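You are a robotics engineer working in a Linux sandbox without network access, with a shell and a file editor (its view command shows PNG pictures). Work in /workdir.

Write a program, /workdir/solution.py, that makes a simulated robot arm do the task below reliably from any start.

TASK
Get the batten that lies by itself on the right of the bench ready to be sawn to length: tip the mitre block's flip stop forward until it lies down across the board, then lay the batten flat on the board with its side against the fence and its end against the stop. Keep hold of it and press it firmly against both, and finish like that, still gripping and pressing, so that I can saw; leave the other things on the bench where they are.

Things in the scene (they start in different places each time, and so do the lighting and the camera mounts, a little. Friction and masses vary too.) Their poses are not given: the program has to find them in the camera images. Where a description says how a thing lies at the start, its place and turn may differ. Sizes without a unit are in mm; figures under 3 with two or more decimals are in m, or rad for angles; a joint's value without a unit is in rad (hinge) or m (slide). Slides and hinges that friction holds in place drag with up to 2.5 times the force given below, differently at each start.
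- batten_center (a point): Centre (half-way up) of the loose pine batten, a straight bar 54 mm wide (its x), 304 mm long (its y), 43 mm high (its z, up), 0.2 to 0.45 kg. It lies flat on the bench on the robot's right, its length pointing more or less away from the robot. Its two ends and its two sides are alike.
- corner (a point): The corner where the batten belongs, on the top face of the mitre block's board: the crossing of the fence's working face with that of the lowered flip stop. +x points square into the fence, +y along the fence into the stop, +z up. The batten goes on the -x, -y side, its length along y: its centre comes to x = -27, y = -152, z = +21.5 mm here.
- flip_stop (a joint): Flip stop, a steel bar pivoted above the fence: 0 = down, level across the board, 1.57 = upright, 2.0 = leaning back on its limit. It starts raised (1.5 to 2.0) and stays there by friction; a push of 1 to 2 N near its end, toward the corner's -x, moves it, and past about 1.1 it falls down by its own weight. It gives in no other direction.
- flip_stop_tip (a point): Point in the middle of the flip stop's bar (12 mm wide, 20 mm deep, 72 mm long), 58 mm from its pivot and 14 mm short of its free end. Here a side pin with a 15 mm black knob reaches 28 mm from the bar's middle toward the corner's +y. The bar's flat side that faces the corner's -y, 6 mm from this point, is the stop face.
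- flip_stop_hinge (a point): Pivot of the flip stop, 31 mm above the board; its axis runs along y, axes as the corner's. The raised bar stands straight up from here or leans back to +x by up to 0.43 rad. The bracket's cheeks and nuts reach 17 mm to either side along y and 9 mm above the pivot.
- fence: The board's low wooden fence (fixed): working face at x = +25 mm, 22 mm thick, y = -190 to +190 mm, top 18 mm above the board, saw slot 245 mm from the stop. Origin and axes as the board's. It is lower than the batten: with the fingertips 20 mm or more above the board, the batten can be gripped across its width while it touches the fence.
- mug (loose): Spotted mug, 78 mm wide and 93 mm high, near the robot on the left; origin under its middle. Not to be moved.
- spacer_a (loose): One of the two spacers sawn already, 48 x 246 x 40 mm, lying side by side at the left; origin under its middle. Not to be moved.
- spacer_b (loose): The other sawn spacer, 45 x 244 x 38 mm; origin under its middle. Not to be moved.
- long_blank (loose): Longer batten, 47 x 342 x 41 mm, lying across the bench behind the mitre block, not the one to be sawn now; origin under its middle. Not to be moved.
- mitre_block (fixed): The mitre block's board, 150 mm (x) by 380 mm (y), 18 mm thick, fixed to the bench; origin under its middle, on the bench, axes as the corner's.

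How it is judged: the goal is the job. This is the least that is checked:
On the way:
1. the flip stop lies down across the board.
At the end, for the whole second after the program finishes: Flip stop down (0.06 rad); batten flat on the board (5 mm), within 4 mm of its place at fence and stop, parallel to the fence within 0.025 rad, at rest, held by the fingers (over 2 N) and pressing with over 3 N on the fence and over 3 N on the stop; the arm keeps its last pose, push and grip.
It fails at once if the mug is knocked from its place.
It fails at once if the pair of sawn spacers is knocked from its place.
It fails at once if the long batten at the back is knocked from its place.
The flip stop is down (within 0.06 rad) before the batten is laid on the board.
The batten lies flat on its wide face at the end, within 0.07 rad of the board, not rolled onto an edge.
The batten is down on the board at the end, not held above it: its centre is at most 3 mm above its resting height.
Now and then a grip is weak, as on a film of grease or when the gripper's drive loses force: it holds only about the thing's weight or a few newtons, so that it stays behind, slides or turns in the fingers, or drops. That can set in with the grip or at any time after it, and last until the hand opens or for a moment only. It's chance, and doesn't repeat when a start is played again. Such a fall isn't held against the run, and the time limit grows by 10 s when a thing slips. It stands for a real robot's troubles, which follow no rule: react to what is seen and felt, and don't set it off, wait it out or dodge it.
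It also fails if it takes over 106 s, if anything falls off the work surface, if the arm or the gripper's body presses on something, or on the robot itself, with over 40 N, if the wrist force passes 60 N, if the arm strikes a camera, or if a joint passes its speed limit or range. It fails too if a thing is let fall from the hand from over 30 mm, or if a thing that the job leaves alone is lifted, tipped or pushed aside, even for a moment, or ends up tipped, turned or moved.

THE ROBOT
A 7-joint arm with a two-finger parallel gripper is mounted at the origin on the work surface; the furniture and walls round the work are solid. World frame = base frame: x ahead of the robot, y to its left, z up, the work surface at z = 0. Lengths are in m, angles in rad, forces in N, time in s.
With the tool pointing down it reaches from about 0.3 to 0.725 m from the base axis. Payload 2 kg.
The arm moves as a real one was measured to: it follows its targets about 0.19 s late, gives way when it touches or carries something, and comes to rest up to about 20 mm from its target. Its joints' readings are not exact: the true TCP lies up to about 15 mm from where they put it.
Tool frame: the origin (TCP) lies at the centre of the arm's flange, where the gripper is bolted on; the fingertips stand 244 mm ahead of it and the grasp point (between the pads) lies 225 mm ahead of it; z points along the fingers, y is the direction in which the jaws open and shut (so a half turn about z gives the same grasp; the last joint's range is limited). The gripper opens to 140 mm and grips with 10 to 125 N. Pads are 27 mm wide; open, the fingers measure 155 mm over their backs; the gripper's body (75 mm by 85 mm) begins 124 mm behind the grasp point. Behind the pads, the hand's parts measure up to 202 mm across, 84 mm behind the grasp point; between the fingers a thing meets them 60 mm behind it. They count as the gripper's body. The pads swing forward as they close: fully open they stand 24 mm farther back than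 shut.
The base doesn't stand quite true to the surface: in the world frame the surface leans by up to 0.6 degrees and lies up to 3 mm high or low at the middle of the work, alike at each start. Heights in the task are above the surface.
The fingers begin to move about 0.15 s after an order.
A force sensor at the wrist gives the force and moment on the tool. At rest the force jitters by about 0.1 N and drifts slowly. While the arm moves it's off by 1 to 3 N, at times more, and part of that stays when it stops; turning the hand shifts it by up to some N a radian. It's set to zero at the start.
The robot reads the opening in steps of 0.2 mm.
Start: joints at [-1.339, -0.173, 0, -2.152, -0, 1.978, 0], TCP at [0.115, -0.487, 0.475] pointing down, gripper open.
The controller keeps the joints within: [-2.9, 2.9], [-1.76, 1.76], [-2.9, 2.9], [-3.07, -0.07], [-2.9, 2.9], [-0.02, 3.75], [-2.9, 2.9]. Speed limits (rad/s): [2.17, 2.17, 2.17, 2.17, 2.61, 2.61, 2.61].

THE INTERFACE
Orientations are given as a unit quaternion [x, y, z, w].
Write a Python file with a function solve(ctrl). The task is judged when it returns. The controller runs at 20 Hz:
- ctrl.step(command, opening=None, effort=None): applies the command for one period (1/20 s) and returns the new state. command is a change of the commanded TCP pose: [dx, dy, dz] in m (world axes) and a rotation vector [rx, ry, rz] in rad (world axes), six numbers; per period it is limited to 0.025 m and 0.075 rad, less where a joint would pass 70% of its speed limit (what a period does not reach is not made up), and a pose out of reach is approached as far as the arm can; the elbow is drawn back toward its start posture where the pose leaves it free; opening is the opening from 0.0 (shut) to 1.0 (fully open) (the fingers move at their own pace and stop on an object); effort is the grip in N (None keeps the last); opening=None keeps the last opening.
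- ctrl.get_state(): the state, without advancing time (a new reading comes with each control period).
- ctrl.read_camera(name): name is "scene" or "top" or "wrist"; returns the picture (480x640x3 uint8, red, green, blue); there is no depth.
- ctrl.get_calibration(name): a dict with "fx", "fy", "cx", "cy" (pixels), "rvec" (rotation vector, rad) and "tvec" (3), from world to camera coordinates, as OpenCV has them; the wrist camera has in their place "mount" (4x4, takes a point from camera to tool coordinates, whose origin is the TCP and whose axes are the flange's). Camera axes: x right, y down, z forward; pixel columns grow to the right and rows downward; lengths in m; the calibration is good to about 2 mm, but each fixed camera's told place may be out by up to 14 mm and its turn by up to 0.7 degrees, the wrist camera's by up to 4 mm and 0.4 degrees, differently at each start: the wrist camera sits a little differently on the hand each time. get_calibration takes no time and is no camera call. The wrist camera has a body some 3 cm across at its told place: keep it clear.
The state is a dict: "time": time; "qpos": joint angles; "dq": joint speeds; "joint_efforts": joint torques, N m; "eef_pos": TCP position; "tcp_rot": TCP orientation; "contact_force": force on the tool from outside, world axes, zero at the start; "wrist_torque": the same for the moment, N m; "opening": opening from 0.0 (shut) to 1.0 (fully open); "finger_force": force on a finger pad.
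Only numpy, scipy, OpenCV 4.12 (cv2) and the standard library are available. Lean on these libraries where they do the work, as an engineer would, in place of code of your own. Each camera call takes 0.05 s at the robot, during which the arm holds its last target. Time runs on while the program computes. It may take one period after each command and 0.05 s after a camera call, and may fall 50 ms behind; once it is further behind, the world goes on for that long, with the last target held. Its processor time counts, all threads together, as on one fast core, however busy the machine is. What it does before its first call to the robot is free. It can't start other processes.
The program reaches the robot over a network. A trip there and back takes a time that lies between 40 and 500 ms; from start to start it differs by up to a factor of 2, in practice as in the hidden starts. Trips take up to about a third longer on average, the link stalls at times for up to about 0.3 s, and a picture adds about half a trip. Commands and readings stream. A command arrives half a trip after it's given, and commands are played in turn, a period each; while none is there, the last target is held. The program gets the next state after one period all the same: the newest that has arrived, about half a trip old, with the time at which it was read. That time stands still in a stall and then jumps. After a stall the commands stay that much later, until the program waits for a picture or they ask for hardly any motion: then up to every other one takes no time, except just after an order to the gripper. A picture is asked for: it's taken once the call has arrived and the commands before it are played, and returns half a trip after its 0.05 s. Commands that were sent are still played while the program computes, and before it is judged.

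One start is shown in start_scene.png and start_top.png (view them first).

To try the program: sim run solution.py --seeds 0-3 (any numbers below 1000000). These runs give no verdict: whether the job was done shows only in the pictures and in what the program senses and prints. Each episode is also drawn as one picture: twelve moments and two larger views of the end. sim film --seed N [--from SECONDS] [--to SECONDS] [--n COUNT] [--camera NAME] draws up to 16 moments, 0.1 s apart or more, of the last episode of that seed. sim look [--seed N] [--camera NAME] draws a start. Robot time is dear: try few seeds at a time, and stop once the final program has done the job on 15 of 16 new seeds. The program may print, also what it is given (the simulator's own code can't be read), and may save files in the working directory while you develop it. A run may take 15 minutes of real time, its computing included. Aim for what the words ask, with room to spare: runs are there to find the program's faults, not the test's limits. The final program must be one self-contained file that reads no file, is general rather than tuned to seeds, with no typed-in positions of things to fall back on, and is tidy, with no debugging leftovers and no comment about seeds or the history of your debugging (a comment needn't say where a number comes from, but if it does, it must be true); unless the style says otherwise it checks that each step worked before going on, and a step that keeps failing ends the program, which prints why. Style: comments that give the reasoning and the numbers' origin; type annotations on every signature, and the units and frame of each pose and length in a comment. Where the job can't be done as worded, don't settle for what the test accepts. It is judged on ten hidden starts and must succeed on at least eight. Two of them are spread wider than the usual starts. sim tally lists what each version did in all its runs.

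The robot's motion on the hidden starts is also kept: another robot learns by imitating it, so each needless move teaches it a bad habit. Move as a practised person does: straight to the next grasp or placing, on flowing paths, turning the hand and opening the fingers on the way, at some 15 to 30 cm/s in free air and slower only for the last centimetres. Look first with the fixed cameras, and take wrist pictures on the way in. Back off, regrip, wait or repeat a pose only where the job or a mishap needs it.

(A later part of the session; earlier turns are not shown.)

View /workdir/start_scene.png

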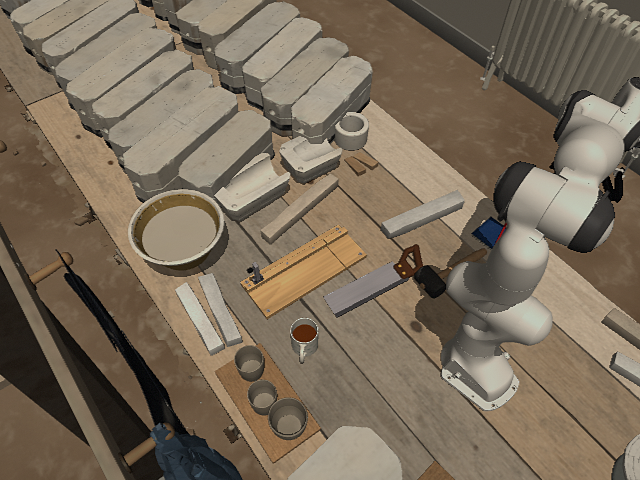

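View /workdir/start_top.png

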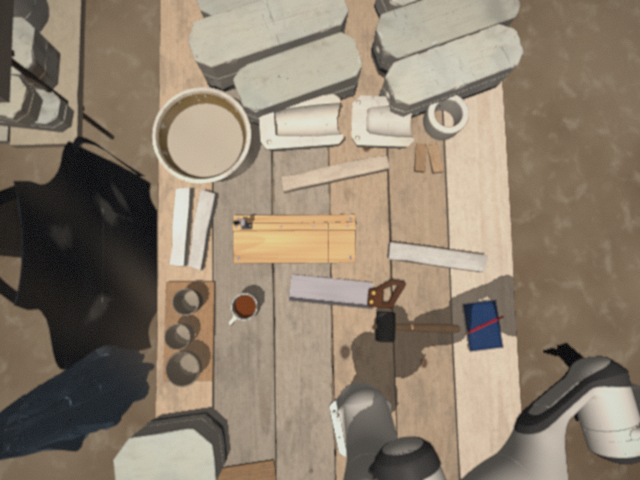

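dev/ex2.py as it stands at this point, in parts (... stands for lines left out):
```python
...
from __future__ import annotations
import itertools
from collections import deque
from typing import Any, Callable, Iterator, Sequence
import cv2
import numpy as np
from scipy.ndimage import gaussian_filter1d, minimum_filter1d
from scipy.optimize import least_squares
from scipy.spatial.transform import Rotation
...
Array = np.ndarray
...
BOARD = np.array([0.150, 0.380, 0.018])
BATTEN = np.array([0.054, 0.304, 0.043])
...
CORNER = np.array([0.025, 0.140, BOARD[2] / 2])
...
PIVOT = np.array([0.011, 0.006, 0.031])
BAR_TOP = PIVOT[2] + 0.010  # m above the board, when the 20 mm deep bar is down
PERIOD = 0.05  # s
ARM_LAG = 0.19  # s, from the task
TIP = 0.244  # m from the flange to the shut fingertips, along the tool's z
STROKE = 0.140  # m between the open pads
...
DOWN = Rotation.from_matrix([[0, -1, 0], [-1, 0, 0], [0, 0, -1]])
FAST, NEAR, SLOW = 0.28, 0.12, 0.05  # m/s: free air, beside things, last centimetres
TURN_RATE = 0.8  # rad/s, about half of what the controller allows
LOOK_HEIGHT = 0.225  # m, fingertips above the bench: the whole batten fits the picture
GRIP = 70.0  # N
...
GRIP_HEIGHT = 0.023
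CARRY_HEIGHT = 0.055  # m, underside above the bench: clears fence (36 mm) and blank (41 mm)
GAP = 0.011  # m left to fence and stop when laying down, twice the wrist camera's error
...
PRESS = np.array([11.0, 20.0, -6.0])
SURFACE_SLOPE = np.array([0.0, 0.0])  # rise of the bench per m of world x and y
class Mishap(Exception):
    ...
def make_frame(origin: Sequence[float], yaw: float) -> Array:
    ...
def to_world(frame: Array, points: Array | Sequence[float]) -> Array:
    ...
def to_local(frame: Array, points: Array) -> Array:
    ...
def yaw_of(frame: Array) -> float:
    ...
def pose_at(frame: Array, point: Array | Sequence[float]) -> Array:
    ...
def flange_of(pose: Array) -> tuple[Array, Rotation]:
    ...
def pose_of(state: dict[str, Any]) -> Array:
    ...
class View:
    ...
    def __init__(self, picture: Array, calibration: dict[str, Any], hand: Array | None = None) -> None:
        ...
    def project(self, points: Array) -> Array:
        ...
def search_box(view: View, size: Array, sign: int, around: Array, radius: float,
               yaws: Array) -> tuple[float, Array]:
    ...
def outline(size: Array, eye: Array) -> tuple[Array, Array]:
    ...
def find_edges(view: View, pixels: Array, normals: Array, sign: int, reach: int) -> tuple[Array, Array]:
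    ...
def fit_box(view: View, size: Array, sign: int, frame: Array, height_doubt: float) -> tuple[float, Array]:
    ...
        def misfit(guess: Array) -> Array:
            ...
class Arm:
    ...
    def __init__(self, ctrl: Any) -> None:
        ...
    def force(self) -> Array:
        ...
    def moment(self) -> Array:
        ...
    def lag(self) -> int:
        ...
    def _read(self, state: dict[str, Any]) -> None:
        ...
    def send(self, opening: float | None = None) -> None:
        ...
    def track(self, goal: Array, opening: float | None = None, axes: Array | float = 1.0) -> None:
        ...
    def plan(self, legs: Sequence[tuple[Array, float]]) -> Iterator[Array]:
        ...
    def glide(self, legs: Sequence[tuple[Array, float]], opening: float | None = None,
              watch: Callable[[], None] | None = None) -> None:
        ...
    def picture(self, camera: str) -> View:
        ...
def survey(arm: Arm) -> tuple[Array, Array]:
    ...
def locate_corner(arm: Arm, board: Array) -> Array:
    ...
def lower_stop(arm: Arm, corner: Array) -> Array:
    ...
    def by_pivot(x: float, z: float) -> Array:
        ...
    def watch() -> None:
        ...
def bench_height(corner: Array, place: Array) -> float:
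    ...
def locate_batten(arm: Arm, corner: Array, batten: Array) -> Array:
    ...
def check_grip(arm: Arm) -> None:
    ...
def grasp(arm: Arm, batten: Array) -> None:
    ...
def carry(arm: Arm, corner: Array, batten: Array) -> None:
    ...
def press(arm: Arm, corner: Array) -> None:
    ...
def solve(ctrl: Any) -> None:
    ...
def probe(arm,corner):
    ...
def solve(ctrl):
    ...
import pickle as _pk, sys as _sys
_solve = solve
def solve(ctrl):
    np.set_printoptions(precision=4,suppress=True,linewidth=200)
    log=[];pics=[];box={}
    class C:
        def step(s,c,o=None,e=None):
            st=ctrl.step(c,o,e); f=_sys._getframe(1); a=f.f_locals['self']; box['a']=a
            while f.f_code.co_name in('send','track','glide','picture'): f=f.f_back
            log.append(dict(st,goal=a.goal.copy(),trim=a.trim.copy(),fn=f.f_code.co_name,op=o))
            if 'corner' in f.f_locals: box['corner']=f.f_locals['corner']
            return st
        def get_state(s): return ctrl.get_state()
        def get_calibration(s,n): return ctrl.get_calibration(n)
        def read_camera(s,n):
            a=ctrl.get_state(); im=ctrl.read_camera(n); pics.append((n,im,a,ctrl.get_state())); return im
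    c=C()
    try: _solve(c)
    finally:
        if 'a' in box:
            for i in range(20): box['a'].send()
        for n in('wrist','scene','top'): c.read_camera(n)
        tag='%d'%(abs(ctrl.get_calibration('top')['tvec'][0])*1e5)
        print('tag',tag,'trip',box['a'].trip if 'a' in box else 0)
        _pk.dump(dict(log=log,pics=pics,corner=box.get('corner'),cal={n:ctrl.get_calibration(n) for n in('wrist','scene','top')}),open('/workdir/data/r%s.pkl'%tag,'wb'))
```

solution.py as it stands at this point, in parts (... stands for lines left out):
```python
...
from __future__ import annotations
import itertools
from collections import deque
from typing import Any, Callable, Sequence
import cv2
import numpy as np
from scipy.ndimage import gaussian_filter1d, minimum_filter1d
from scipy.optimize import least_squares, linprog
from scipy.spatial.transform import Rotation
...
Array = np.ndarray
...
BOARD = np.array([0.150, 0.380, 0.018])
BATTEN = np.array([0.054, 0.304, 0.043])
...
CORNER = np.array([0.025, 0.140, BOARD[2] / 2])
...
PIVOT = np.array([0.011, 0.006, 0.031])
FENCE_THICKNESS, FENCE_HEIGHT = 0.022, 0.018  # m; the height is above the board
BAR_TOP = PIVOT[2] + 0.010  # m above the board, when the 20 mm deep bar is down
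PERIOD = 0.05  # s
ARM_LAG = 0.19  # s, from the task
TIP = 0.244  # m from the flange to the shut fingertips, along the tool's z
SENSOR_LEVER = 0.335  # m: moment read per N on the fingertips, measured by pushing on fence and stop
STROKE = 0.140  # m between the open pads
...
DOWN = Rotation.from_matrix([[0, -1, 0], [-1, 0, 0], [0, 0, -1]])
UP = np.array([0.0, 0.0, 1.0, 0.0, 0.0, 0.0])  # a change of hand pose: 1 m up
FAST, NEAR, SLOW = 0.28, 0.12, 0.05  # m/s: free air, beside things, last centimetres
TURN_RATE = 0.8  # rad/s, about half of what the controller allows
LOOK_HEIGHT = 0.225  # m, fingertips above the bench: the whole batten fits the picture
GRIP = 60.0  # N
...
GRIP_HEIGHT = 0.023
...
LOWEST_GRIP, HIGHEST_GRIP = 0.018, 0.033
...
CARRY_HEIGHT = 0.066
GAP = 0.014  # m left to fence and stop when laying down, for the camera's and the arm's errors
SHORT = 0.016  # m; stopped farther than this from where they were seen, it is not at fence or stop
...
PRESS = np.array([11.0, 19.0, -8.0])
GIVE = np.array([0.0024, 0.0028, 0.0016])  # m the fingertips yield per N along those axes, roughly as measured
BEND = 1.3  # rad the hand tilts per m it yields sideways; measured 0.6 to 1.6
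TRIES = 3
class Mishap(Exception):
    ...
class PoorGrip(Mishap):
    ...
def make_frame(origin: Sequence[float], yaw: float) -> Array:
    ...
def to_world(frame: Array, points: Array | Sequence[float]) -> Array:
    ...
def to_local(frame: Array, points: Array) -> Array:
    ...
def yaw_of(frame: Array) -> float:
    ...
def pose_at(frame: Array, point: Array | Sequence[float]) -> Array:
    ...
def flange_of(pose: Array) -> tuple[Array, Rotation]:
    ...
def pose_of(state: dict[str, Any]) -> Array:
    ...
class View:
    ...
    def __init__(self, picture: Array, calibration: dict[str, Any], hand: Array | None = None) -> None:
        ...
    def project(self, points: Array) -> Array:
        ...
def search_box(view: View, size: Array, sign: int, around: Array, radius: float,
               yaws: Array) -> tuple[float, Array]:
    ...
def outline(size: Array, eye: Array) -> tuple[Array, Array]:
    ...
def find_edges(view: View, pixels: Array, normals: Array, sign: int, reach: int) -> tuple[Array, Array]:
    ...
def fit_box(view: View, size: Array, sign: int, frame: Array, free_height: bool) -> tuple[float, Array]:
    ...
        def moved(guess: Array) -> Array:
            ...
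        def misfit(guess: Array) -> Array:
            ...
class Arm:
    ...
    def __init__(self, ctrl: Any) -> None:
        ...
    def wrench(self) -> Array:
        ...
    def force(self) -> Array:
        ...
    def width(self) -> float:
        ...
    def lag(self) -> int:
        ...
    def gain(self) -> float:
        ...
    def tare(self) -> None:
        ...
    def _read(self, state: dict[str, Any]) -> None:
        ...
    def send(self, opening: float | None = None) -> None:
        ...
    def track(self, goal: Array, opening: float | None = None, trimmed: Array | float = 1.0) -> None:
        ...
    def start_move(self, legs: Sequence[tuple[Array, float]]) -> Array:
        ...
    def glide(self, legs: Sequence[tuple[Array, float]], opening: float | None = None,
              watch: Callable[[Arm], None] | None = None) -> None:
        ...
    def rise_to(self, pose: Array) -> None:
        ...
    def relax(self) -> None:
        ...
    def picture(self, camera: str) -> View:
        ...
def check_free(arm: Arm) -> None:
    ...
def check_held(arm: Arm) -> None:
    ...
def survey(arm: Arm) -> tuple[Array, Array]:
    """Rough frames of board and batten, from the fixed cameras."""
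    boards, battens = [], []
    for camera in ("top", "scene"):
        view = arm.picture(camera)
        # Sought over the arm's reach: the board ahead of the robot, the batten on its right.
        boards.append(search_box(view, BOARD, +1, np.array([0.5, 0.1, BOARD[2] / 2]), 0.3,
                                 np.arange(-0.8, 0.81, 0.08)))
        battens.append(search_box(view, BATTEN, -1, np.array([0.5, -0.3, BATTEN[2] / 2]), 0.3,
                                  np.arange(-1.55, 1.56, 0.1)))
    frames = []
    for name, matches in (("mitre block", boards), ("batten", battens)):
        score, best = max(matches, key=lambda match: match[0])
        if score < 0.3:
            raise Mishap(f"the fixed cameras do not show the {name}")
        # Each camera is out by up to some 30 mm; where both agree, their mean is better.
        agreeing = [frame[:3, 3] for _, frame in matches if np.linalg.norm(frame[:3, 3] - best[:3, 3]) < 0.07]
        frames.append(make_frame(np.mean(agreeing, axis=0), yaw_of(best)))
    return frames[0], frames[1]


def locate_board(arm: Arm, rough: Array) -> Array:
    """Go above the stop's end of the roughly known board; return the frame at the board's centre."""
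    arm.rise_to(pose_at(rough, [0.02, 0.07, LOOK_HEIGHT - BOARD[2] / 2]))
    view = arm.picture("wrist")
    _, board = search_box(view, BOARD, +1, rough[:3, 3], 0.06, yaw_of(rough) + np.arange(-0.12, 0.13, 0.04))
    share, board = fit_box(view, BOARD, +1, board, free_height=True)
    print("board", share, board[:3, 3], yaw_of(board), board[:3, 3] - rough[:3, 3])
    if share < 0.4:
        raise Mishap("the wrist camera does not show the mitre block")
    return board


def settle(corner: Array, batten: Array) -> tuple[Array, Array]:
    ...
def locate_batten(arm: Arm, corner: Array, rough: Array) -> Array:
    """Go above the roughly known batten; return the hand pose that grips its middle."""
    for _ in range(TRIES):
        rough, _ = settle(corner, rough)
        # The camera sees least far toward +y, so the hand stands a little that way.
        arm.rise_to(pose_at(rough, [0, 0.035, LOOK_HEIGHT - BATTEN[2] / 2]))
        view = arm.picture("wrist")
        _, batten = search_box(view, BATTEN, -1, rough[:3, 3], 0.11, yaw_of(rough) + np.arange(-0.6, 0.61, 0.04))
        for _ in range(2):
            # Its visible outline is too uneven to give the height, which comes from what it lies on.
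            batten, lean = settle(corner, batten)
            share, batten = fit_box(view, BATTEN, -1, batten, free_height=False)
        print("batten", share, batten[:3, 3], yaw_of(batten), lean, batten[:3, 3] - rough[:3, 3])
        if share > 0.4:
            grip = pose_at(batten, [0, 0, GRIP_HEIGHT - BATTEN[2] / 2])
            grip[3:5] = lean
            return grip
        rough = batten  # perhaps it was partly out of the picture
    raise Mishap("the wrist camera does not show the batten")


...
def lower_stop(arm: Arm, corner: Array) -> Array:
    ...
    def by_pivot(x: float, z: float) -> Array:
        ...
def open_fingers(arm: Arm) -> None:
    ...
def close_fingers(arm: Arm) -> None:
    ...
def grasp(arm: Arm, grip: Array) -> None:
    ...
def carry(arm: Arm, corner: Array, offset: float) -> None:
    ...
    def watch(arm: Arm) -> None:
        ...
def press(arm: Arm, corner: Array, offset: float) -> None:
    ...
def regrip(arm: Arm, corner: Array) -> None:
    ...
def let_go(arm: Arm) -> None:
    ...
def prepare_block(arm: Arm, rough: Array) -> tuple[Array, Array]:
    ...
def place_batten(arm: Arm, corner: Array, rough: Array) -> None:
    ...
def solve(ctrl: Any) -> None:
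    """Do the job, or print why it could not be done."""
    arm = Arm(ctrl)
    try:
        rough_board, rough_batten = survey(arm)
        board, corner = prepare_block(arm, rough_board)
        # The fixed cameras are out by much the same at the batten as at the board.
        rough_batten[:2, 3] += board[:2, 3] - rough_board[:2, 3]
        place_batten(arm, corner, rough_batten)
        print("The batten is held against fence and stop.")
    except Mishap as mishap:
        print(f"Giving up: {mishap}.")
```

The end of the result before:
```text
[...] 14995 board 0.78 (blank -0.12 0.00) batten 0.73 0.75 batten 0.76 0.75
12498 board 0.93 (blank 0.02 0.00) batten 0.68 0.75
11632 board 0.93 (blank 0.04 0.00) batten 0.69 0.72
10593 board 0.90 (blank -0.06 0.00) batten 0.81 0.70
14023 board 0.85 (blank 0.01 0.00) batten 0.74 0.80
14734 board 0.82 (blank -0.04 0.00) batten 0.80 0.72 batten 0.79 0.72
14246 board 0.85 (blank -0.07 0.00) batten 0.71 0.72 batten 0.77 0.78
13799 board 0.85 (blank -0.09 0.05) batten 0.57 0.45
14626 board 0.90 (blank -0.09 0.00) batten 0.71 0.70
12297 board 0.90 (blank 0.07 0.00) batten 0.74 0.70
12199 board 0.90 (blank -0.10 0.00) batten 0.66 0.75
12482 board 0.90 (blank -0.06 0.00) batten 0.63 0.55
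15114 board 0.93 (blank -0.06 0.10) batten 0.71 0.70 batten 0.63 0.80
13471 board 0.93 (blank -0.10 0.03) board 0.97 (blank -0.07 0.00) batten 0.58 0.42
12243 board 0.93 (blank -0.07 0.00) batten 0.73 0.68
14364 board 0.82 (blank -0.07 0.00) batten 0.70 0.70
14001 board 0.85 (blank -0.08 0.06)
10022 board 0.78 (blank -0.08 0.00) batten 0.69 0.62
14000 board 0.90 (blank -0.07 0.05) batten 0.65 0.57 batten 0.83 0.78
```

```bash
cd /workdir; python3 - <<'E'
import re
s=open('solution.py').read()
def rep(a,b):
    global s
    assert s.count(a)==1,a
    s=s.replace(a,b)
s=re.sub(r'\n *print\("(board|batten|stop|grasp)".*','',s)
s=re.sub(r'print\("done".*','''print(f"Holding the batten: {push[0]:.0f} N toward the fence, {push[1]:.0f} N toward the stop, "
                  f"{-push[2]:.0f} N down, fingertips {off[2] * 1000:.0f} mm above the board.")''',s)
rep('        print("The batten is held against fence and stop.")\n','')
rep("share < 0.4","share < GOOD_FIT"); rep("share > 0.4","share >= GOOD_FIT")
rep("TRIES = 3\n","GOOD_FIT = 0.25  # share of an outline; right things gave over 0.4 in trials, wrong ones 0.1 at most\nTRIES = 3\n")
rep("if score < 0.3:","if score < 0.35:  # in trials the batten scored over 0.5 and clutter under 0.3")
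rep("if share < GOOD_FIT","if share < GOOD_FIT")
open('solution.py','w').write(s)
w=open('dev/wrap.txt').read()
w=w.replace("            st=ctrl.step(c,o,e)\n","            if f.f_code.co_name=='grasp' and 'ref' not in box: box['ref']=[ctrl.read_camera('scene') for _ in range(2)]\n            st=ctrl.step(c,o,e)\n").replace("_pk.dump(dict(","_pk.dump(dict(ref=box.get('ref'),")
open('dev/wrap2.txt','w').write(w)
E
cat solution.py dev/wrap2.txt > dev/stopcheck.py; sim run dev/stopcheck.py --seeds 19-20 | tee /tmp/o
python3 - <<'E'
import sys,pickle,re; sys.path.insert(0,'/workdir')
from solution import *
rows=[]
for t in re.findall(r'tag (\d+)',open('/tmp/o').read()):
    d=pickle.load(open(f'/workdir/data/r{t}.pkl','rb')); ims=[d['ref'][0],d['pics'][-2][1]]
    v=View(ims[0],d['cal']['scene']); k=lambda a:v.project(to_world(d['corner'],PIVOT+[-.058*np.cos(a),.02,.058*np.sin(a)]))
    u,w=k(0).astype(int); print('0.06 rad moves the knob by px',k(.06)-k(0))
    rows.append(np.hstack([cv2.resize(i[w-30:w+30,u-30:u+40],None,fx=8,fy=8,interpolation=cv2.INTER_CUBIC) for i in ims]))
    g=[i[w-30:w+30,u-30:u+40].mean(2) for i in ims]; y,x=np.unravel_index(cv2.blur(g[0],(4,4))[15:45,15:45].argmin(),(30,30)); y+=15;x+=15
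    for a in g:
        p=np.maximum(35-a[y-4:y+5,x-4:x+5],0); print(x,y,(p.sum(0)@np.arange(9)/p.sum()).round(2),(p.sum(1)@np.arange(9)/p.sum()).round(2))
cv2.imwrite('/workdir/pics/a.png',np.vstack(rows)[:,:,::-1])
E
cat solution.py
```

View /workdir/pics/a.png

```text
seed 19: ran (24.68 s, 0.13 s of it while the program computed)
  peaks (forces smoothed over 0.04 s; joint_speed as a share of its limit): {'wrist_N': 25.77, 'joint_speed': 0.41}
  printed:
    Holding the batten: 11 N toward the fence, 20 N toward the stop, 11 N down, fingertips 26 mm above the board.
    tag 14197 trip 0.20553333333333323
seed 20: ran (26.07 s, 0.12 s of it while the program computed)
  peaks (forces smoothed over 0.04 s; joint_speed as a share of its limit): {'wrist_N': 25.3, 'joint_speed': 0.4}
  printed:
    Holding the batten: 12 N toward the fence, 20 N toward the stop, 11 N down, fingertips 28 mm above the board.
    tag 10323 trip 0.2278000000000001
seed 19 drawn, picture: /workdir/pics/film_40_19.png
seed 20 drawn, picture: /workdir/pics/film_40_20.png
2 run
0.06 rad moves the knob by px [-0.12159606 -0.62708857]
31 43 4.01 3.52
31 43 3.98 3.58
0.06 rad moves the knob by px [-0.16800718 -0.63548701]
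34 34 4.12 3.21
34 34 4.02 3.32
"""Tip the mitre block's flip stop down, then hold the batten against fence and stop.

The fixed cameras give rough places, and one wrist picture on the way in gives each
exact place. Everything that ends in contact is finished by feel.

Units are m, rad, N and s. "World" is the base frame as the joint readings give it.
A *frame* is a 4x4 matrix from a thing's own axes to the world. A hand *pose* is
[x, y, z, tilt_x, tilt_y, yaw] in the world: the place of the shut fingertips, the
hand's lean about the world's x and y, and its turn about the vertical. At yaw 0 the
jaws close along x, so the hand's yaw equals that of the batten it holds.
"""
from __future__ import annotations

import itertools
from collections import deque
from typing import Any, Callable, Sequence

import cv2
import numpy as np
from scipy.ndimage import gaussian_filter1d, minimum_filter1d
from scipy.optimize import least_squares, linprog
from scipy.spatial.transform import Rotation

cv2.setNumThreads(1)  # all threads' processor time is charged to the program

Array = np.ndarray

# Sizes from the task, m, along each thing's own x, y, z.
BOARD = np.array([0.150, 0.380, 0.018])
BATTEN = np.array([0.054, 0.304, 0.043])
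# The corner from the board's centre, m, board axes. Its y was measured in wrist
# pictures as the saw slot's place plus the task's 245 mm.
CORNER = np.array([0.025, 0.140, BOARD[2] / 2])
# The stop's pivot, m, corner frame: mid-fence, half a bar's width beyond the stop face.
PIVOT = np.array([0.011, 0.006, 0.031])
FENCE_THICKNESS, FENCE_HEIGHT = 0.022, 0.018  # m; the height is above the board
BAR_TOP = PIVOT[2] + 0.010  # m above the board, when the 20 mm deep bar is down

PERIOD = 0.05  # s
ARM_LAG = 0.19  # s, from the task
TIP = 0.244  # m from the flange to the shut fingertips, along the tool's z
SENSOR_LEVER = 0.335  # m: moment read per N on the fingertips, measured by pushing on fence and stop
STROKE = 0.140  # m between the open pads
# Tool axes in the world at yaw 0. The wrist camera is then on the hand's +y side.
DOWN = Rotation.from_matrix([[0, -1, 0], [-1, 0, 0], [0, 0, -1]])
UP = np.array([0.0, 0.0, 1.0, 0.0, 0.0, 0.0])  # a change of hand pose: 1 m up

FAST, NEAR, SLOW = 0.28, 0.12, 0.05  # m/s: free air, beside things, last centimetres
TURN_RATE = 0.8  # rad/s, about half of what the controller allows
LOOK_HEIGHT = 0.225  # m, fingertips above the bench: the whole batten fits the picture
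GRIP = 60.0  # N
# Height of the hand's pose above the batten's underside, m. Opened to the batten's
# width the fingertips stand about 2 mm higher still, so they pass 7 mm over the fence
# and cover 18 mm of the batten's side.
GRIP_HEIGHT = 0.023
# Its limits, m: lower, the fingertips are under the task's 20 mm; higher, they cover under 8 mm.
LOWEST_GRIP, HIGHEST_GRIP = 0.018, 0.033
# The carried batten's underside above the bench, m. The loaded arm sags by up to 15 mm
# and still clears the fence (36 mm) and the long batten (41 mm).
CARRY_HEIGHT = 0.066
GAP = 0.014  # m left to fence and stop when laying down, for the camera's and the arm's errors
SHORT = 0.016  # m; stopped farther than this from where they were seen, it is not at fence or stop
# Forces on the batten, N, corner axes: into the fence, into the stop, onto the board.
PRESS = np.array([11.0, 19.0, -8.0])
GIVE = np.array([0.0024, 0.0028, 0.0016])  # m the fingertips yield per N along those axes, roughly as measured
BEND = 1.3  # rad the hand tilts per m it yields sideways; measured 0.6 to 1.6
GOOD_FIT = 0.25  # share of an outline; right things gave over 0.4 in trials, wrong ones 0.1 at most
TRIES = 3


class Mishap(Exception):
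    """A step did not work; the text says what was seen or felt."""


class PoorGrip(Mishap):
    """The batten lies between the fingers, but they must take hold of it afresh."""


# ---------------------------------------------------------------- geometry

def make_frame(origin: Sequence[float], yaw: float) -> Array:
    """Level frame at origin (m, world), turned by yaw (rad)."""
    frame = np.eye(4)
    frame[:3, :3] = Rotation.from_rotvec([0, 0, yaw]).as_matrix()
    frame[:3, 3] = origin
    return frame


def to_world(frame: Array, points: Array | Sequence[float]) -> Array:
    """Points (m) given in the frame, in the world."""
    return np.asarray(points) @ frame[:3, :3].T + frame[:3, 3]


def to_local(frame: Array, points: Array) -> Array:
    """World points (m) in the frame."""
    return (points - frame[:3, 3]) @ frame[:3, :3]


def yaw_of(frame: Array) -> float:
    """The frame's turn about the vertical, rad."""
    return float(np.arctan2(frame[1, 0], frame[0, 0]))


def pose_at(frame: Array, point: Array | Sequence[float]) -> Array:
    """Upright hand pose at a point (m) of the frame, jaws closing along the frame's x."""
    return np.r_[to_world(frame, point), 0.0, 0.0, yaw_of(frame)]


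def flange_of(pose: Array) -> tuple[Array, Rotation]:
    """The flange's place (m, world) and orientation for a hand pose."""
    turn = Rotation.from_rotvec([*pose[3:5], 0]) * Rotation.from_rotvec([0, 0, pose[5]]) * DOWN
    return pose[:3] - turn.apply([0, 0, TIP]), turn


def pose_of(state: dict[str, Any]) -> Array:
    """The hand pose in a robot state."""
    turn = Rotation.from_quat(state["tcp_rot"])
    fingers = turn.apply([0, 0, 1])
    angle = np.arccos(min(-fingers[2], 1.0))
    lean = Rotation.from_rotvec(np.cross([0, 0, -1], fingers) / np.sinc(angle / np.pi))
    yaw = (lean.inv() * turn * DOWN.inv()).as_rotvec()[2]
    return np.r_[state["eef_pos"] + TIP * fingers, lean.as_rotvec()[:2], yaw]


# ---------------------------------------------------------------- vision

class View:
    """A picture with its projection, reduced to how yellow each pixel is.

    Yellowness, log((R + G) / 2B), hardly changes with shading or shadow. The board
    is yellower than the bench (sign +1) and the batten is less so (sign -1).
    """

    def __init__(self, picture: Array, calibration: dict[str, Any], hand: Array | None = None) -> None:
        """hand is the hand's pose at the moment of a wrist picture."""
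        camera = np.eye(4)  # world to camera
        if hand is None:
            camera[:3, :3] = Rotation.from_rotvec(calibration["rvec"]).as_matrix()
            camera[:3, 3] = calibration["tvec"]
        else:
            place, turn = flange_of(hand)
            camera[:3, :3], camera[:3, 3] = turn.as_matrix(), place
            camera = np.linalg.inv(camera @ calibration["mount"])
        fx, fy, cx, cy = (calibration[key] for key in ("fx", "fy", "cx", "cy"))
        self.matrix = np.array([[fx, 0, cx], [0, fy, cy], [0, 0, 1]]) @ camera[:3]
        self.eye = np.linalg.inv(camera)[:3, 3]  # m, world
        red, green, blue = cv2.split(cv2.GaussianBlur(picture.astype(np.float32), (0, 0), 0.8))
        # Black pixels, such as the fingers', have no usable colour.
        self.lit = (red + green + blue > 60).astype(np.float32)
        self.yellow = np.log((red + green + 8) / (2 * blue + 8))

    def project(self, points: Array) -> Array:
        """Pixels of world points (m)."""
        image = points @ self.matrix[:, :3].T + self.matrix[:, 3]
        return image[..., :2] / image[..., 2:]


def search_box(view: View, size: Array, sign: int, around: Array, radius: float,
               yaws: Array) -> tuple[float, Array]:
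    """Best match, scored up to 1, of a level box, and the frame at its centre.

    The centre is sought within radius (m) of around (m, world) and at that height.
    """
    cell = 0.005  # m per pixel of the plan view
    # Contrast counts only up to about the box's usual one, so that a long faint
    # outline beats a short vivid one.
    full_contrast = 0.3 if sign > 0 else 0.12
    half = int((radius + size[1] / 2) / cell) + 5
    width, length = (round(side / cell) | 1 for side in size[:2])
    axis = np.arange(-half, half + 1) * cell
    outside = np.hypot(axis, axis[:, None]) > radius
    to_top_face = np.array([[cell, 0, axis[0]], [0, cell, axis[0]], [0, 0, size[2] / 2], [0, 0, 1]])
    matches = []
    for yaw in yaws:
        frame = make_frame(around, yaw)
        plan, lit = (cv2.warpPerspective(layer, view.matrix @ frame @ to_top_face, outside.shape,
                                         flags=cv2.INTER_LINEAR | cv2.WARP_INVERSE_MAP)
                     for layer in (view.yellow, view.lit))
        lit = cv2.erode(lit, np.ones((5, 5)))
        fall_x, fall_y = (lit * np.clip(sign * (np.roll(plan, 2, k) - np.roll(plan, -2, k)) / full_contrast, -1, 1)
                          for k in (1, 0))
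        sides, ends = cv2.blur(fall_x, (3, length)), cv2.blur(fall_y, (width, 3))
        right, left = np.roll(sides, -(width // 2 + 1), 1), -np.roll(sides, width // 2 + 1, 1)
        both_ends = np.roll(ends, -(length // 2 + 1), 0) - np.roll(ends, length // 2 + 1, 0)
        score = (2 * np.minimum(left, right) + left + right + both_ends) / 6
        # Both boxes are of one colour, which a chance line-up of several things is not.
        mean, mean_square = (cv2.blur(plan ** power, (width - 4, length - 4)) for power in (1, 2))
        score -= 0.3 * np.sqrt(np.maximum(mean_square - mean ** 2, 0)) / full_contrast
        score[outside] = -np.inf
        row, column = np.unravel_index(score.argmax(), score.shape)
        matches.append((float(score[row, column]), make_frame(to_world(frame, [axis[column], axis[row], 0]), yaw)))
    return max(matches, key=lambda match: match[0])


def outline(size: Array, eye: Array) -> tuple[Array, Array]:
    """Points on the level edges of a box's silhouette seen from eye, and the edges' directions.

    All in m, in the box's frame.
    """
    points, directions = [], []
    for (along, across, count), side, level in itertools.product(((0, 1, 16), (1, 0, 40)), (-1, 1), (-1, 1)):
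        # An edge is on the silhouette when just one of its two faces is seen.
        if (side * eye[across] > size[across] / 2) != (level * eye[2] > size[2] / 2):
            edge = np.zeros((count, 3))
            edge[:, along] = np.linspace(-0.5, 0.5, count) * (size[along] - 0.012)
            edge[:, across], edge[:, 2] = side * size[across] / 2, level * size[2] / 2
            points.append(edge)
            directions.append(np.tile(np.eye(3)[along], (count, 1)))
    return np.vstack(points), np.vstack(directions)


def find_edges(view: View, pixels: Array, normals: Array, sign: int, reach: int) -> tuple[Array, Array]:
    """Pixel of the colour edge within reach (px) along each outward normal, and whether there is one."""
    steps = np.arange(-reach - 2, reach + 2.1, 0.5)
    grid = (pixels[:, None] + normals[:, None] * steps[:, None]).astype(np.float32)
    yellow, lit = (cv2.remap(layer, grid, None, cv2.INTER_LINEAR) for layer in (view.yellow, view.lit))
    fall = -2 * sign * gaussian_filter1d(yellow, 2, axis=1, order=1, mode="nearest")  # per px
    fall *= minimum_filter1d(lit, 11, axis=1) > 0.9
    peak = (fall * np.exp(-0.5 * (steps / (1.5 * reach)) ** 2))[:, 1:-1].argmax(axis=1) + 1
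    before, at, after = (fall[np.arange(len(peak)), peak + k] for k in (-1, 0, 1))
    vertex = np.clip((before - after) / np.minimum(2 * (before - 2 * at + after), -1e-6), -1, 1)
    found = (at > 0.012) & (before > 0) & (after > 0)
    return pixels + normals * (steps[peak] + 0.5 * vertex)[:, None], found


def fit_box(view: View, size: Array, sign: int, frame: Array, free_height: bool) -> tuple[float, Array]:
    """Share of the outline that fits, and the box's frame after fitting it to the edges.

    Unless free_height is set, the box stays at the given frame's height.
    """
    start = frame[:3, 3].copy()
    share = 0.0
    for reach in (14, 6, 3):
        points, directions = outline(size, to_local(frame, view.eye))
        pixels = view.project(to_world(frame, points))
        along = view.project(to_world(frame, points + 0.001 * directions)) - pixels
        normals = np.c_[along[:, 1], -along[:, 0]] / np.linalg.norm(along, axis=1, keepdims=True)
        normals *= np.sign(np.sum((pixels - view.project(frame[:3, 3])) * normals, axis=1, keepdims=True))
        edges, found = find_edges(view, pixels, normals, sign, reach)

        def moved(guess: Array) -> Array:
            """The frame for [x, y, z, yaw] (m, rad, world)."""
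            return make_frame([*guess[:2], guess[2] if free_height else start[2]], guess[3])

        def misfit(guess: Array) -> Array:
            """Pixels off each edge, then a slight pull (1 px per 30 mm) toward the starting place."""
            shown = view.project(to_world(moved(guess), points))
            return np.r_[np.sum((shown - edges) * normals, axis=1)[found], (guess[:3] - start) / 0.03]

        fit = least_squares(misfit, np.r_[frame[:3, 3], yaw_of(frame)], loss="soft_l1",
                            x_scale=[1, 1, 1, 6], max_nfev=12)
        frame = moved(fit.x)
        fits = found.copy()
        fits[found] = np.abs(fit.fun[:-3]) < 3
        on_side = directions[:, 1] > 0
        left, right, ends = (fits[part].mean() for part in
                             (on_side & (points[:, 0] < 0), on_side & (points[:, 0] > 0), ~on_side))
        share = float(min(left, right, 2 * ends))  # both sides must show, but one end is enough
    return share, frame


# ---------------------------------------------------------------- motion

class Arm:
    """Streams hand poses, and trims away the error that joint friction and load leave."""

    def __init__(self, ctrl: Any) -> None:
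        self.ctrl = ctrl
        self.state = ctrl.get_state()
        self.pose = pose_of(self.state)  # as last read
        self.goal = self.pose.copy()  # where the hand is meant to be
        self.trim = np.zeros(6)  # added to the goal to get the command
        self.sent = flange_of(self.goal)
        self.past = deque([self.goal] * 30, maxlen=30)  # the goals of the last 1.5 s
        self.wrenches = deque([np.zeros(6)], maxlen=9)  # last readings: force (N), moment (N m)
        self.zero = np.zeros(6)
        self.trip = 0.5  # s there and back: the task's longest, until camera calls measure it
< truncated lines 297-407 >
...["time"] - asked - 0.05) / 1.5, 0.04, self.trip))
        self.backlog = 0  # waiting for a picture clears it
        self.past.extend([self.goal] * len(self.past))
        return View(image, self.ctrl.get_calibration(camera), self.pose if on_hand else None)


def check_free(arm: Arm) -> None:
    """Raise a Mishap if the hand, or what it holds, has run into something."""
    if np.linalg.norm(arm.force) > 22:  # N; over any push the moves need, far under the wrist's limit
        raise Mishap("the hand ran into something")


def check_held(arm: Arm) -> None:
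    """Raise a Mishap unless the batten is between the pads by its width."""
    if abs(arm.width - BATTEN[0]) > 0.008:  # m; its 43 mm height does not pass
        raise Mishap(f"the pads are {arm.width * 1000:.0f} mm apart, not the batten's width")


# ---------------------------------------------------------------- finding things

def survey(arm: Arm) -> tuple[Array, Array]:
    """Rough frames of board and batten, from the fixed cameras."""
    boards, battens = [], []
    for camera in ("top", "scene"):
        view = arm.picture(camera)
        # Sought over the arm's reach: the board ahead of the robot, the batten on its right.
        boards.append(search_box(view, BOARD, +1, np.array([0.5, 0.1, BOARD[2] / 2]), 0.3,
                                 np.arange(-0.8, 0.81, 0.08)))
        battens.append(search_box(view, BATTEN, -1, np.array([0.5, -0.3, BATTEN[2] / 2]), 0.3,
                                  np.arange(-1.55, 1.56, 0.1)))
    frames = []
    for name, matches in (("mitre block", boards), ("batten", battens)):
        score, best = max(matches, key=lambda match: match[0])
        if score < 0.35:  # in trials the batten scored over 0.5 and clutter under 0.3
            raise Mishap(f"the fixed cameras do not show the {name}")
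        # Each camera is out by up to some 30 mm; where both agree, their mean is better.
        agreeing = [frame[:3, 3] for _, frame in matches if np.linalg.norm(frame[:3, 3] - best[:3, 3]) < 0.07]
        frames.append(make_frame(np.mean(agreeing, axis=0), yaw_of(best)))
    return frames[0], frames[1]


def locate_board(arm: Arm, rough: Array) -> Array:
    """Go above the stop's end of the roughly known board; return the frame at the board's centre."""
    arm.rise_to(pose_at(rough, [0.02, 0.07, LOOK_HEIGHT - BOARD[2] / 2]))
    view = arm.picture("wrist")
    _, board = search_box(view, BOARD, +1, rough[:3, 3], 0.06, yaw_of(rough) + np.arange(-0.12, 0.13, 0.04))
    share, board = fit_box(view, BOARD, +1, board, free_height=True)
    if share < GOOD_FIT:
        raise Mishap("the wrist camera does not show the mitre block")
    return board


def settle(corner: Array, batten: Array) -> tuple[Array, Array]:
    """The batten's frame at the height where it must rest, and its lean about world x and y (rad).

    After a slip it may lie partly on the board or fence. Its underside is then the
    plane, lowest at the centre, that clears everything below it.
    """
    # 7 mm is left off each edge so that something it only lies next to does not count.
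    grid = np.array(list(itertools.product(np.linspace(-0.02, 0.02, 3), np.linspace(-0.145, 0.145, 30), [0])))
    points = to_world(batten, grid)
    local = to_local(corner, points)
    on_board = np.all(np.abs(local + CORNER)[:, :2] < BOARD[:2] / 2, axis=1)
    on_fence = on_board & (local[:, 0] > 0) & (local[:, 0] < FENCE_THICKNESS)
    below = BOARD[2] * on_board + FENCE_HEIGHT * on_fence
    plane = np.c_[np.ones(len(grid)), points[:, :2] - batten[:2, 3]]
    height, slope_x, slope_y = linprog([1, 0, 0], A_ub=-plane, b_ub=-below, bounds=(None, None)).x
    centre = np.r_[batten[:2, 3], corner[2, 3] - BOARD[2] + height + BATTEN[2] / 2]
    return make_frame(centre, yaw_of(batten)), np.clip([slope_y, -slope_x], -0.3, 0.3)


def locate_batten(arm: Arm, corner: Array, rough: Array) -> Array:
    """Go above the roughly known batten; return the hand pose that grips its middle."""
    for _ in range(TRIES):
        rough, _ = settle(corner, rough)
        # The camera sees least far toward +y, so the hand stands a little that way.
        arm.rise_to(pose_at(rough, [0, 0.035, LOOK_HEIGHT - BATTEN[2] / 2]))
        view = arm.picture("wrist")
        _, batten = search_box(view, BATTEN, -1, rough[:3, 3], 0.11, yaw_of(rough) + np.arange(-0.6, 0.61, 0.04))
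        for _ in range(2):
            # Its visible outline is too uneven to give the height, which comes from what it lies on.
            batten, lean = settle(corner, batten)
            share, batten = fit_box(view, BATTEN, -1, batten, free_height=False)
        if share >= GOOD_FIT:
            grip = pose_at(batten, [0, 0, GRIP_HEIGHT - BATTEN[2] / 2])
            grip[3:5] = lean
            return grip
        rough = batten  # perhaps it was partly out of the picture
    raise Mishap("the wrist camera does not show the batten")


# ---------------------------------------------------------------- the flip stop

def lower_stop(arm: Arm, corner: Array) -> Array:
    """Pull the stop over with the shut fingers and press it down; return the corner at its felt height."""

    def by_pivot(x: float, z: float) -> Array:
        """Hand pose x and z (m, corner axes) from the pivot."""
        pose = pose_at(corner, PIVOT + [x, 0, z])
        # Beyond 0.73 m the hand leans outward, which keeps the wrist, 0.35 m up it, within reach.
        radius = np.hypot(*pose[:2])
        pose[3:5] = np.array([pose[1], -pose[0]]) / radius * max(radius - 0.73, 0) / 0.35
        return pose

    # Leaning right back, the bar reaches 39 mm behind its pivot, at 61 mm above it. The fingers
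    # come down behind that and follow the bar right round, since friction may keep it from falling.
    # The last leg aims through the lowered bar; the touch ends it.
    legs = [(by_pivot(0.068, 0.105), FAST), (by_pivot(0.066, 0.050), NEAR), (by_pivot(-0.020, 0.050), NEAR),
            (by_pivot(-0.048, 0.030), NEAR), (by_pivot(-0.052, -0.025), 0.035)]
    arm.tare()
    heights = deque([np.inf], maxlen=3)  # m, fingertips above the lowered bar's top as the camera put it
    for pose in arm.start_move(legs):
        arm.track(pose, opening=0.0)
        check_free(arm)
        if arm.fresh:
            heights.append(to_local(corner, arm.pose[:3])[2] - BAR_TOP)
        # The hinge's friction resists with 5 N at most: stalled with more, the bar is on its limit.
        # 14 mm is twice the camera's largest error in height.
        if arm.force[2] > 6 and np.ptp(heights) < 0.001 and abs(heights[-1]) < 0.014:
            return make_frame(corner[:3, 3] + [0, 0, heights[-1]], yaw_of(corner))
    raise Mishap("the flip stop is not felt lying across the board")


# ---------------------------------------------------------------- the batten

def open_fingers(arm: Arm) -> None:
    """Open the fingers well clear of the batten."""
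    for _ in range(round(2 / PERIOD)):
        arm.track(arm.goal, opening=0.75)
        if arm.width > BATTEN[0] + 0.015:
            return
    raise Mishap("the fingers do not open")


def close_fingers(arm: Arm) -> None:
    """Grip the batten, opening and closing once more if the grip stays weak."""
    arm.tare()
    for attempt in range(2):
        if attempt:
            open_fingers(arm)
        for _ in range(round(1.8 / PERIOD)):
            arm.track(arm.goal, opening=0.0)
            if arm.state["finger_force"] > GRIP / 2:
                check_held(arm)
                return
        check_held(arm)
    raise Mishap("the grip stays weak")


def grasp(arm: Arm, grip: Array) -> None:
    """Come down to the gripping hand pose and take hold."""
    arm.tare()
    arm.glide([(grip + 0.06 * UP, FAST), (grip + 0.015 * UP, NEAR), (grip, SLOW)], watch=check_free)
    close_fingers(arm)


def carry(arm: Arm, corner: Array, offset: float) -> None:
    """Lay the batten on the board, GAP short of fence and stop.

    offset (m) is how far along the batten's +y from its middle the hand holds it.
    """

    def watch(arm: Arm) -> None:
        """Stop if the batten is lost or strikes something."""
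        check_held(arm)
        check_free(arm)

    place = np.array([-BATTEN[0] / 2 - GAP, -BATTEN[1] / 2 - GAP + offset, GRIP_HEIGHT])
    lifted = arm.goal.copy()
    lifted[2] = max(corner[2, 3] - BOARD[2] + CARRY_HEIGHT + GRIP_HEIGHT, lifted[2] + 0.02)
    # Coming in from the open side, the arm's lag errs away from fence and stop.
    above = pose_at(corner, place + [-0.010, -0.025, CARRY_HEIGHT - BOARD[2]])
    legs = [(lifted, NEAR), (above, FAST), (pose_at(corner, place + [-0.003, -0.003, 0.022]), NEAR),
            (pose_at(corner, place - [0, 0, 0.002]), SLOW)]
    if np.all(np.abs(to_local(corner, arm.goal[:3]) - place) < [0.05, 0.05, 0.003]):
        # Taken up again flat on the board by the stop, it is slid: lifting could rub the stop up.
        arm.glide([(pose_at(corner, place), SLOW)], watch=watch)
        return
    arm.glide(legs, watch=watch)
    arm.tare()  # the readings lag: in these the batten still hangs free


def press(arm: Arm, corner: Array, offset: float) -> None:
    """Press the batten onto the board, then to the fence, then slide it along that to the stop.

    Sliding last turns all friction along the fence, so the fence gets the whole of its push.
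    offset (m) is as for carry.
    """
    axes = corner[:3, :3]
    home = np.array([-BATTEN[0] / 2, -BATTEN[1] / 2 + offset, 0.0])  # m, corner frame: on the board under the hand
    off = to_local(corner, arm.pose[:3]) - home
    on_board = at_fence = False
    steady = 0
    for _ in range(round(10 / PERIOD)):
        push, moment = -arm.force @ axes, arm.wrench[3:] @ axes
        before, off = off, to_local(corner, arm.pose[:3]) - home
        on_board = on_board or push[2] < -3
        stalled = arm.fresh and off[0] - before[0] < 0.0003  # else the push may be friction on the board
        at_fence = at_fence or (on_board and push[0] > 5.5 and stalled and off[0] > -SHORT)

        check_held(arm)
        if arm.state["finger_force"] < GRIP / 3:
            raise PoorGrip("the grip has gone weak")
        if off[0] > 0.02 or off[1] > 0.025:
            raise PoorGrip("the fingers slide along the batten")
        if off[2] < LOWEST_GRIP or (on_board and off[2] > HIGHEST_GRIP):
            raise PoorGrip("the batten is held at the wrong height")
        # A batten that bears on one end only gives its push times 0.15 m as moment.
        square = abs(moment[0]) < 0.9 and abs(moment[2]) < 0.9
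        firm = np.all(push / PRESS > [0.8, 0.85, 0.6]) and np.all(off[:2] > -SHORT)
        steady = steady + arm.fresh if firm and square else 0
        if steady * PERIOD >= 0.6:
            print(f"Holding the batten: {push[0]:.0f} N toward the fence, {push[1]:.0f} N toward the stop, "
                  f"{-push[2]:.0f} N down, fingertips {off[2] * 1000:.0f} mm above the board.")
            return

        # Each axis holds its place until its turn comes, and from then on its force.
        by_force = np.clip(arm.gain * GIVE * (PRESS - push), -0.045 * PERIOD, 0.045 * PERIOD)
        by_place = arm.gain * (arm.goal - arm.pose)
        step = np.where([on_board, at_fence, True], by_force, by_place[:3] @ axes)
        arm.trim += np.r_[axes @ step, by_place[3:]]
        # What the fingertips fail to follow of a sideways step tilts the hand; lean against that at once.
        bend = BEND * (step - (off - before))[:2] * [on_board, at_fence]
        arm.trim[3:5] += axes[:2, :2] @ [bend[1], -bend[0]]
        # Board and fence, not the cameras, have the last word on what is flat and parallel.
        excess = (moment - np.clip(moment, -0.55, 0.55)) * [on_board, 0, at_fence]
        arm.goal[3:] += arm.gain * 0.015 * axes @ excess
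        arm.send()
    raise PoorGrip("the batten does not come to bear on fence and stop")


def regrip(arm: Arm, corner: Array) -> None:
    """Take a fresh hold of the batten's middle as it lies on the board near the corner."""
    arm.relax()
    across = min(to_local(corner, arm.pose[:3])[0], -BATTEN[0] / 2)
    open_fingers(arm)
    arm.glide([(pose_at(corner, [across, -(BATTEN[1] + GAP) / 2, GRIP_HEIGHT]), NEAR)])
    for _ in range(round(1.5 / PERIOD)):  # so short a move is mostly friction: give the trim time
        if abs(arm.goal[2] - arm.pose[2]) < 0.002:
            break
        arm.track(arm.goal)
    close_fingers(arm)


def let_go(arm: Arm) -> None:
    """If the fingers still hold anything, set it down where it is and release it."""
    if arm.width < 0.02 or arm.state["finger_force"] < 1:
        return
    arm.relax()
    for _ in range(round(3 / PERIOD)):
        if arm.width < 0.02:  # it has slipped out after all
            return
        if arm.force[2] > 4:
            break
        arm.track(arm.goal - 0.035 * PERIOD * arm.fresh * UP, trimmed=1 - UP)
    arm.relax()
    open_fingers(arm)


# ---------------------------------------------------------------- the job

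def prepare_block(arm: Arm, rough: Array) -> tuple[Array, Array]:
    """Get the stop down on the roughly known board; return the board's and the corner's frames."""
    for _ in range(TRIES):
        try:
            board = locate_board(arm, rough)
            return board, lower_stop(arm, make_frame(to_world(board, CORNER), yaw_of(board)))
        except Mishap as mishap:
            print(f"Mishap: {mishap}.")
            arm.relax()
    raise Mishap(f"the flip stop was not lowered in {TRIES} tries")


def place_batten(arm: Arm, corner: Array, rough: Array) -> None:
    """Fetch the roughly known batten and hold it in the corner, picking it up again if it is lost."""
    for _ in range(TRIES + 1):
        grip = locate_batten(arm, corner, rough)
        try:
            grasp(arm, grip)
            offset = to_local(make_frame(grip[:3], grip[5]), arm.pose[:3])[1]
            carry(arm, corner, offset)
            try:
                press(arm, corner, offset)
            except PoorGrip as mishap:
                print(f"Regripping: {mishap}.")
                regrip(arm, corner)
                press(arm, corner, 0.0)
            return
        except Mishap as mishap:
            print(f"Mishap: {mishap}.")
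            rough = make_frame(arm.pose[:3], arm.pose[5])  # the reading in which the trouble showed
            let_go(arm)
    raise Mishap(f"the batten was not seated in {TRIES + 1} tries")


def solve(ctrl: Any) -> None:
    """Do the job, or print why it could not be done."""
    arm = Arm(ctrl)
    try:
        rough_board, rough_batten = survey(arm)
        board, corner = prepare_block(arm, rough_board)
        # The fixed cameras are out by much the same at the batten as at the board.
        rough_batten[:2, 3] += board[:2, 3] - rough_board[:2, 3]
        place_batten(arm, corner, rough_batten)
    except Mishap as mishap:
        print(f"Giving up: {mishap}.")
```

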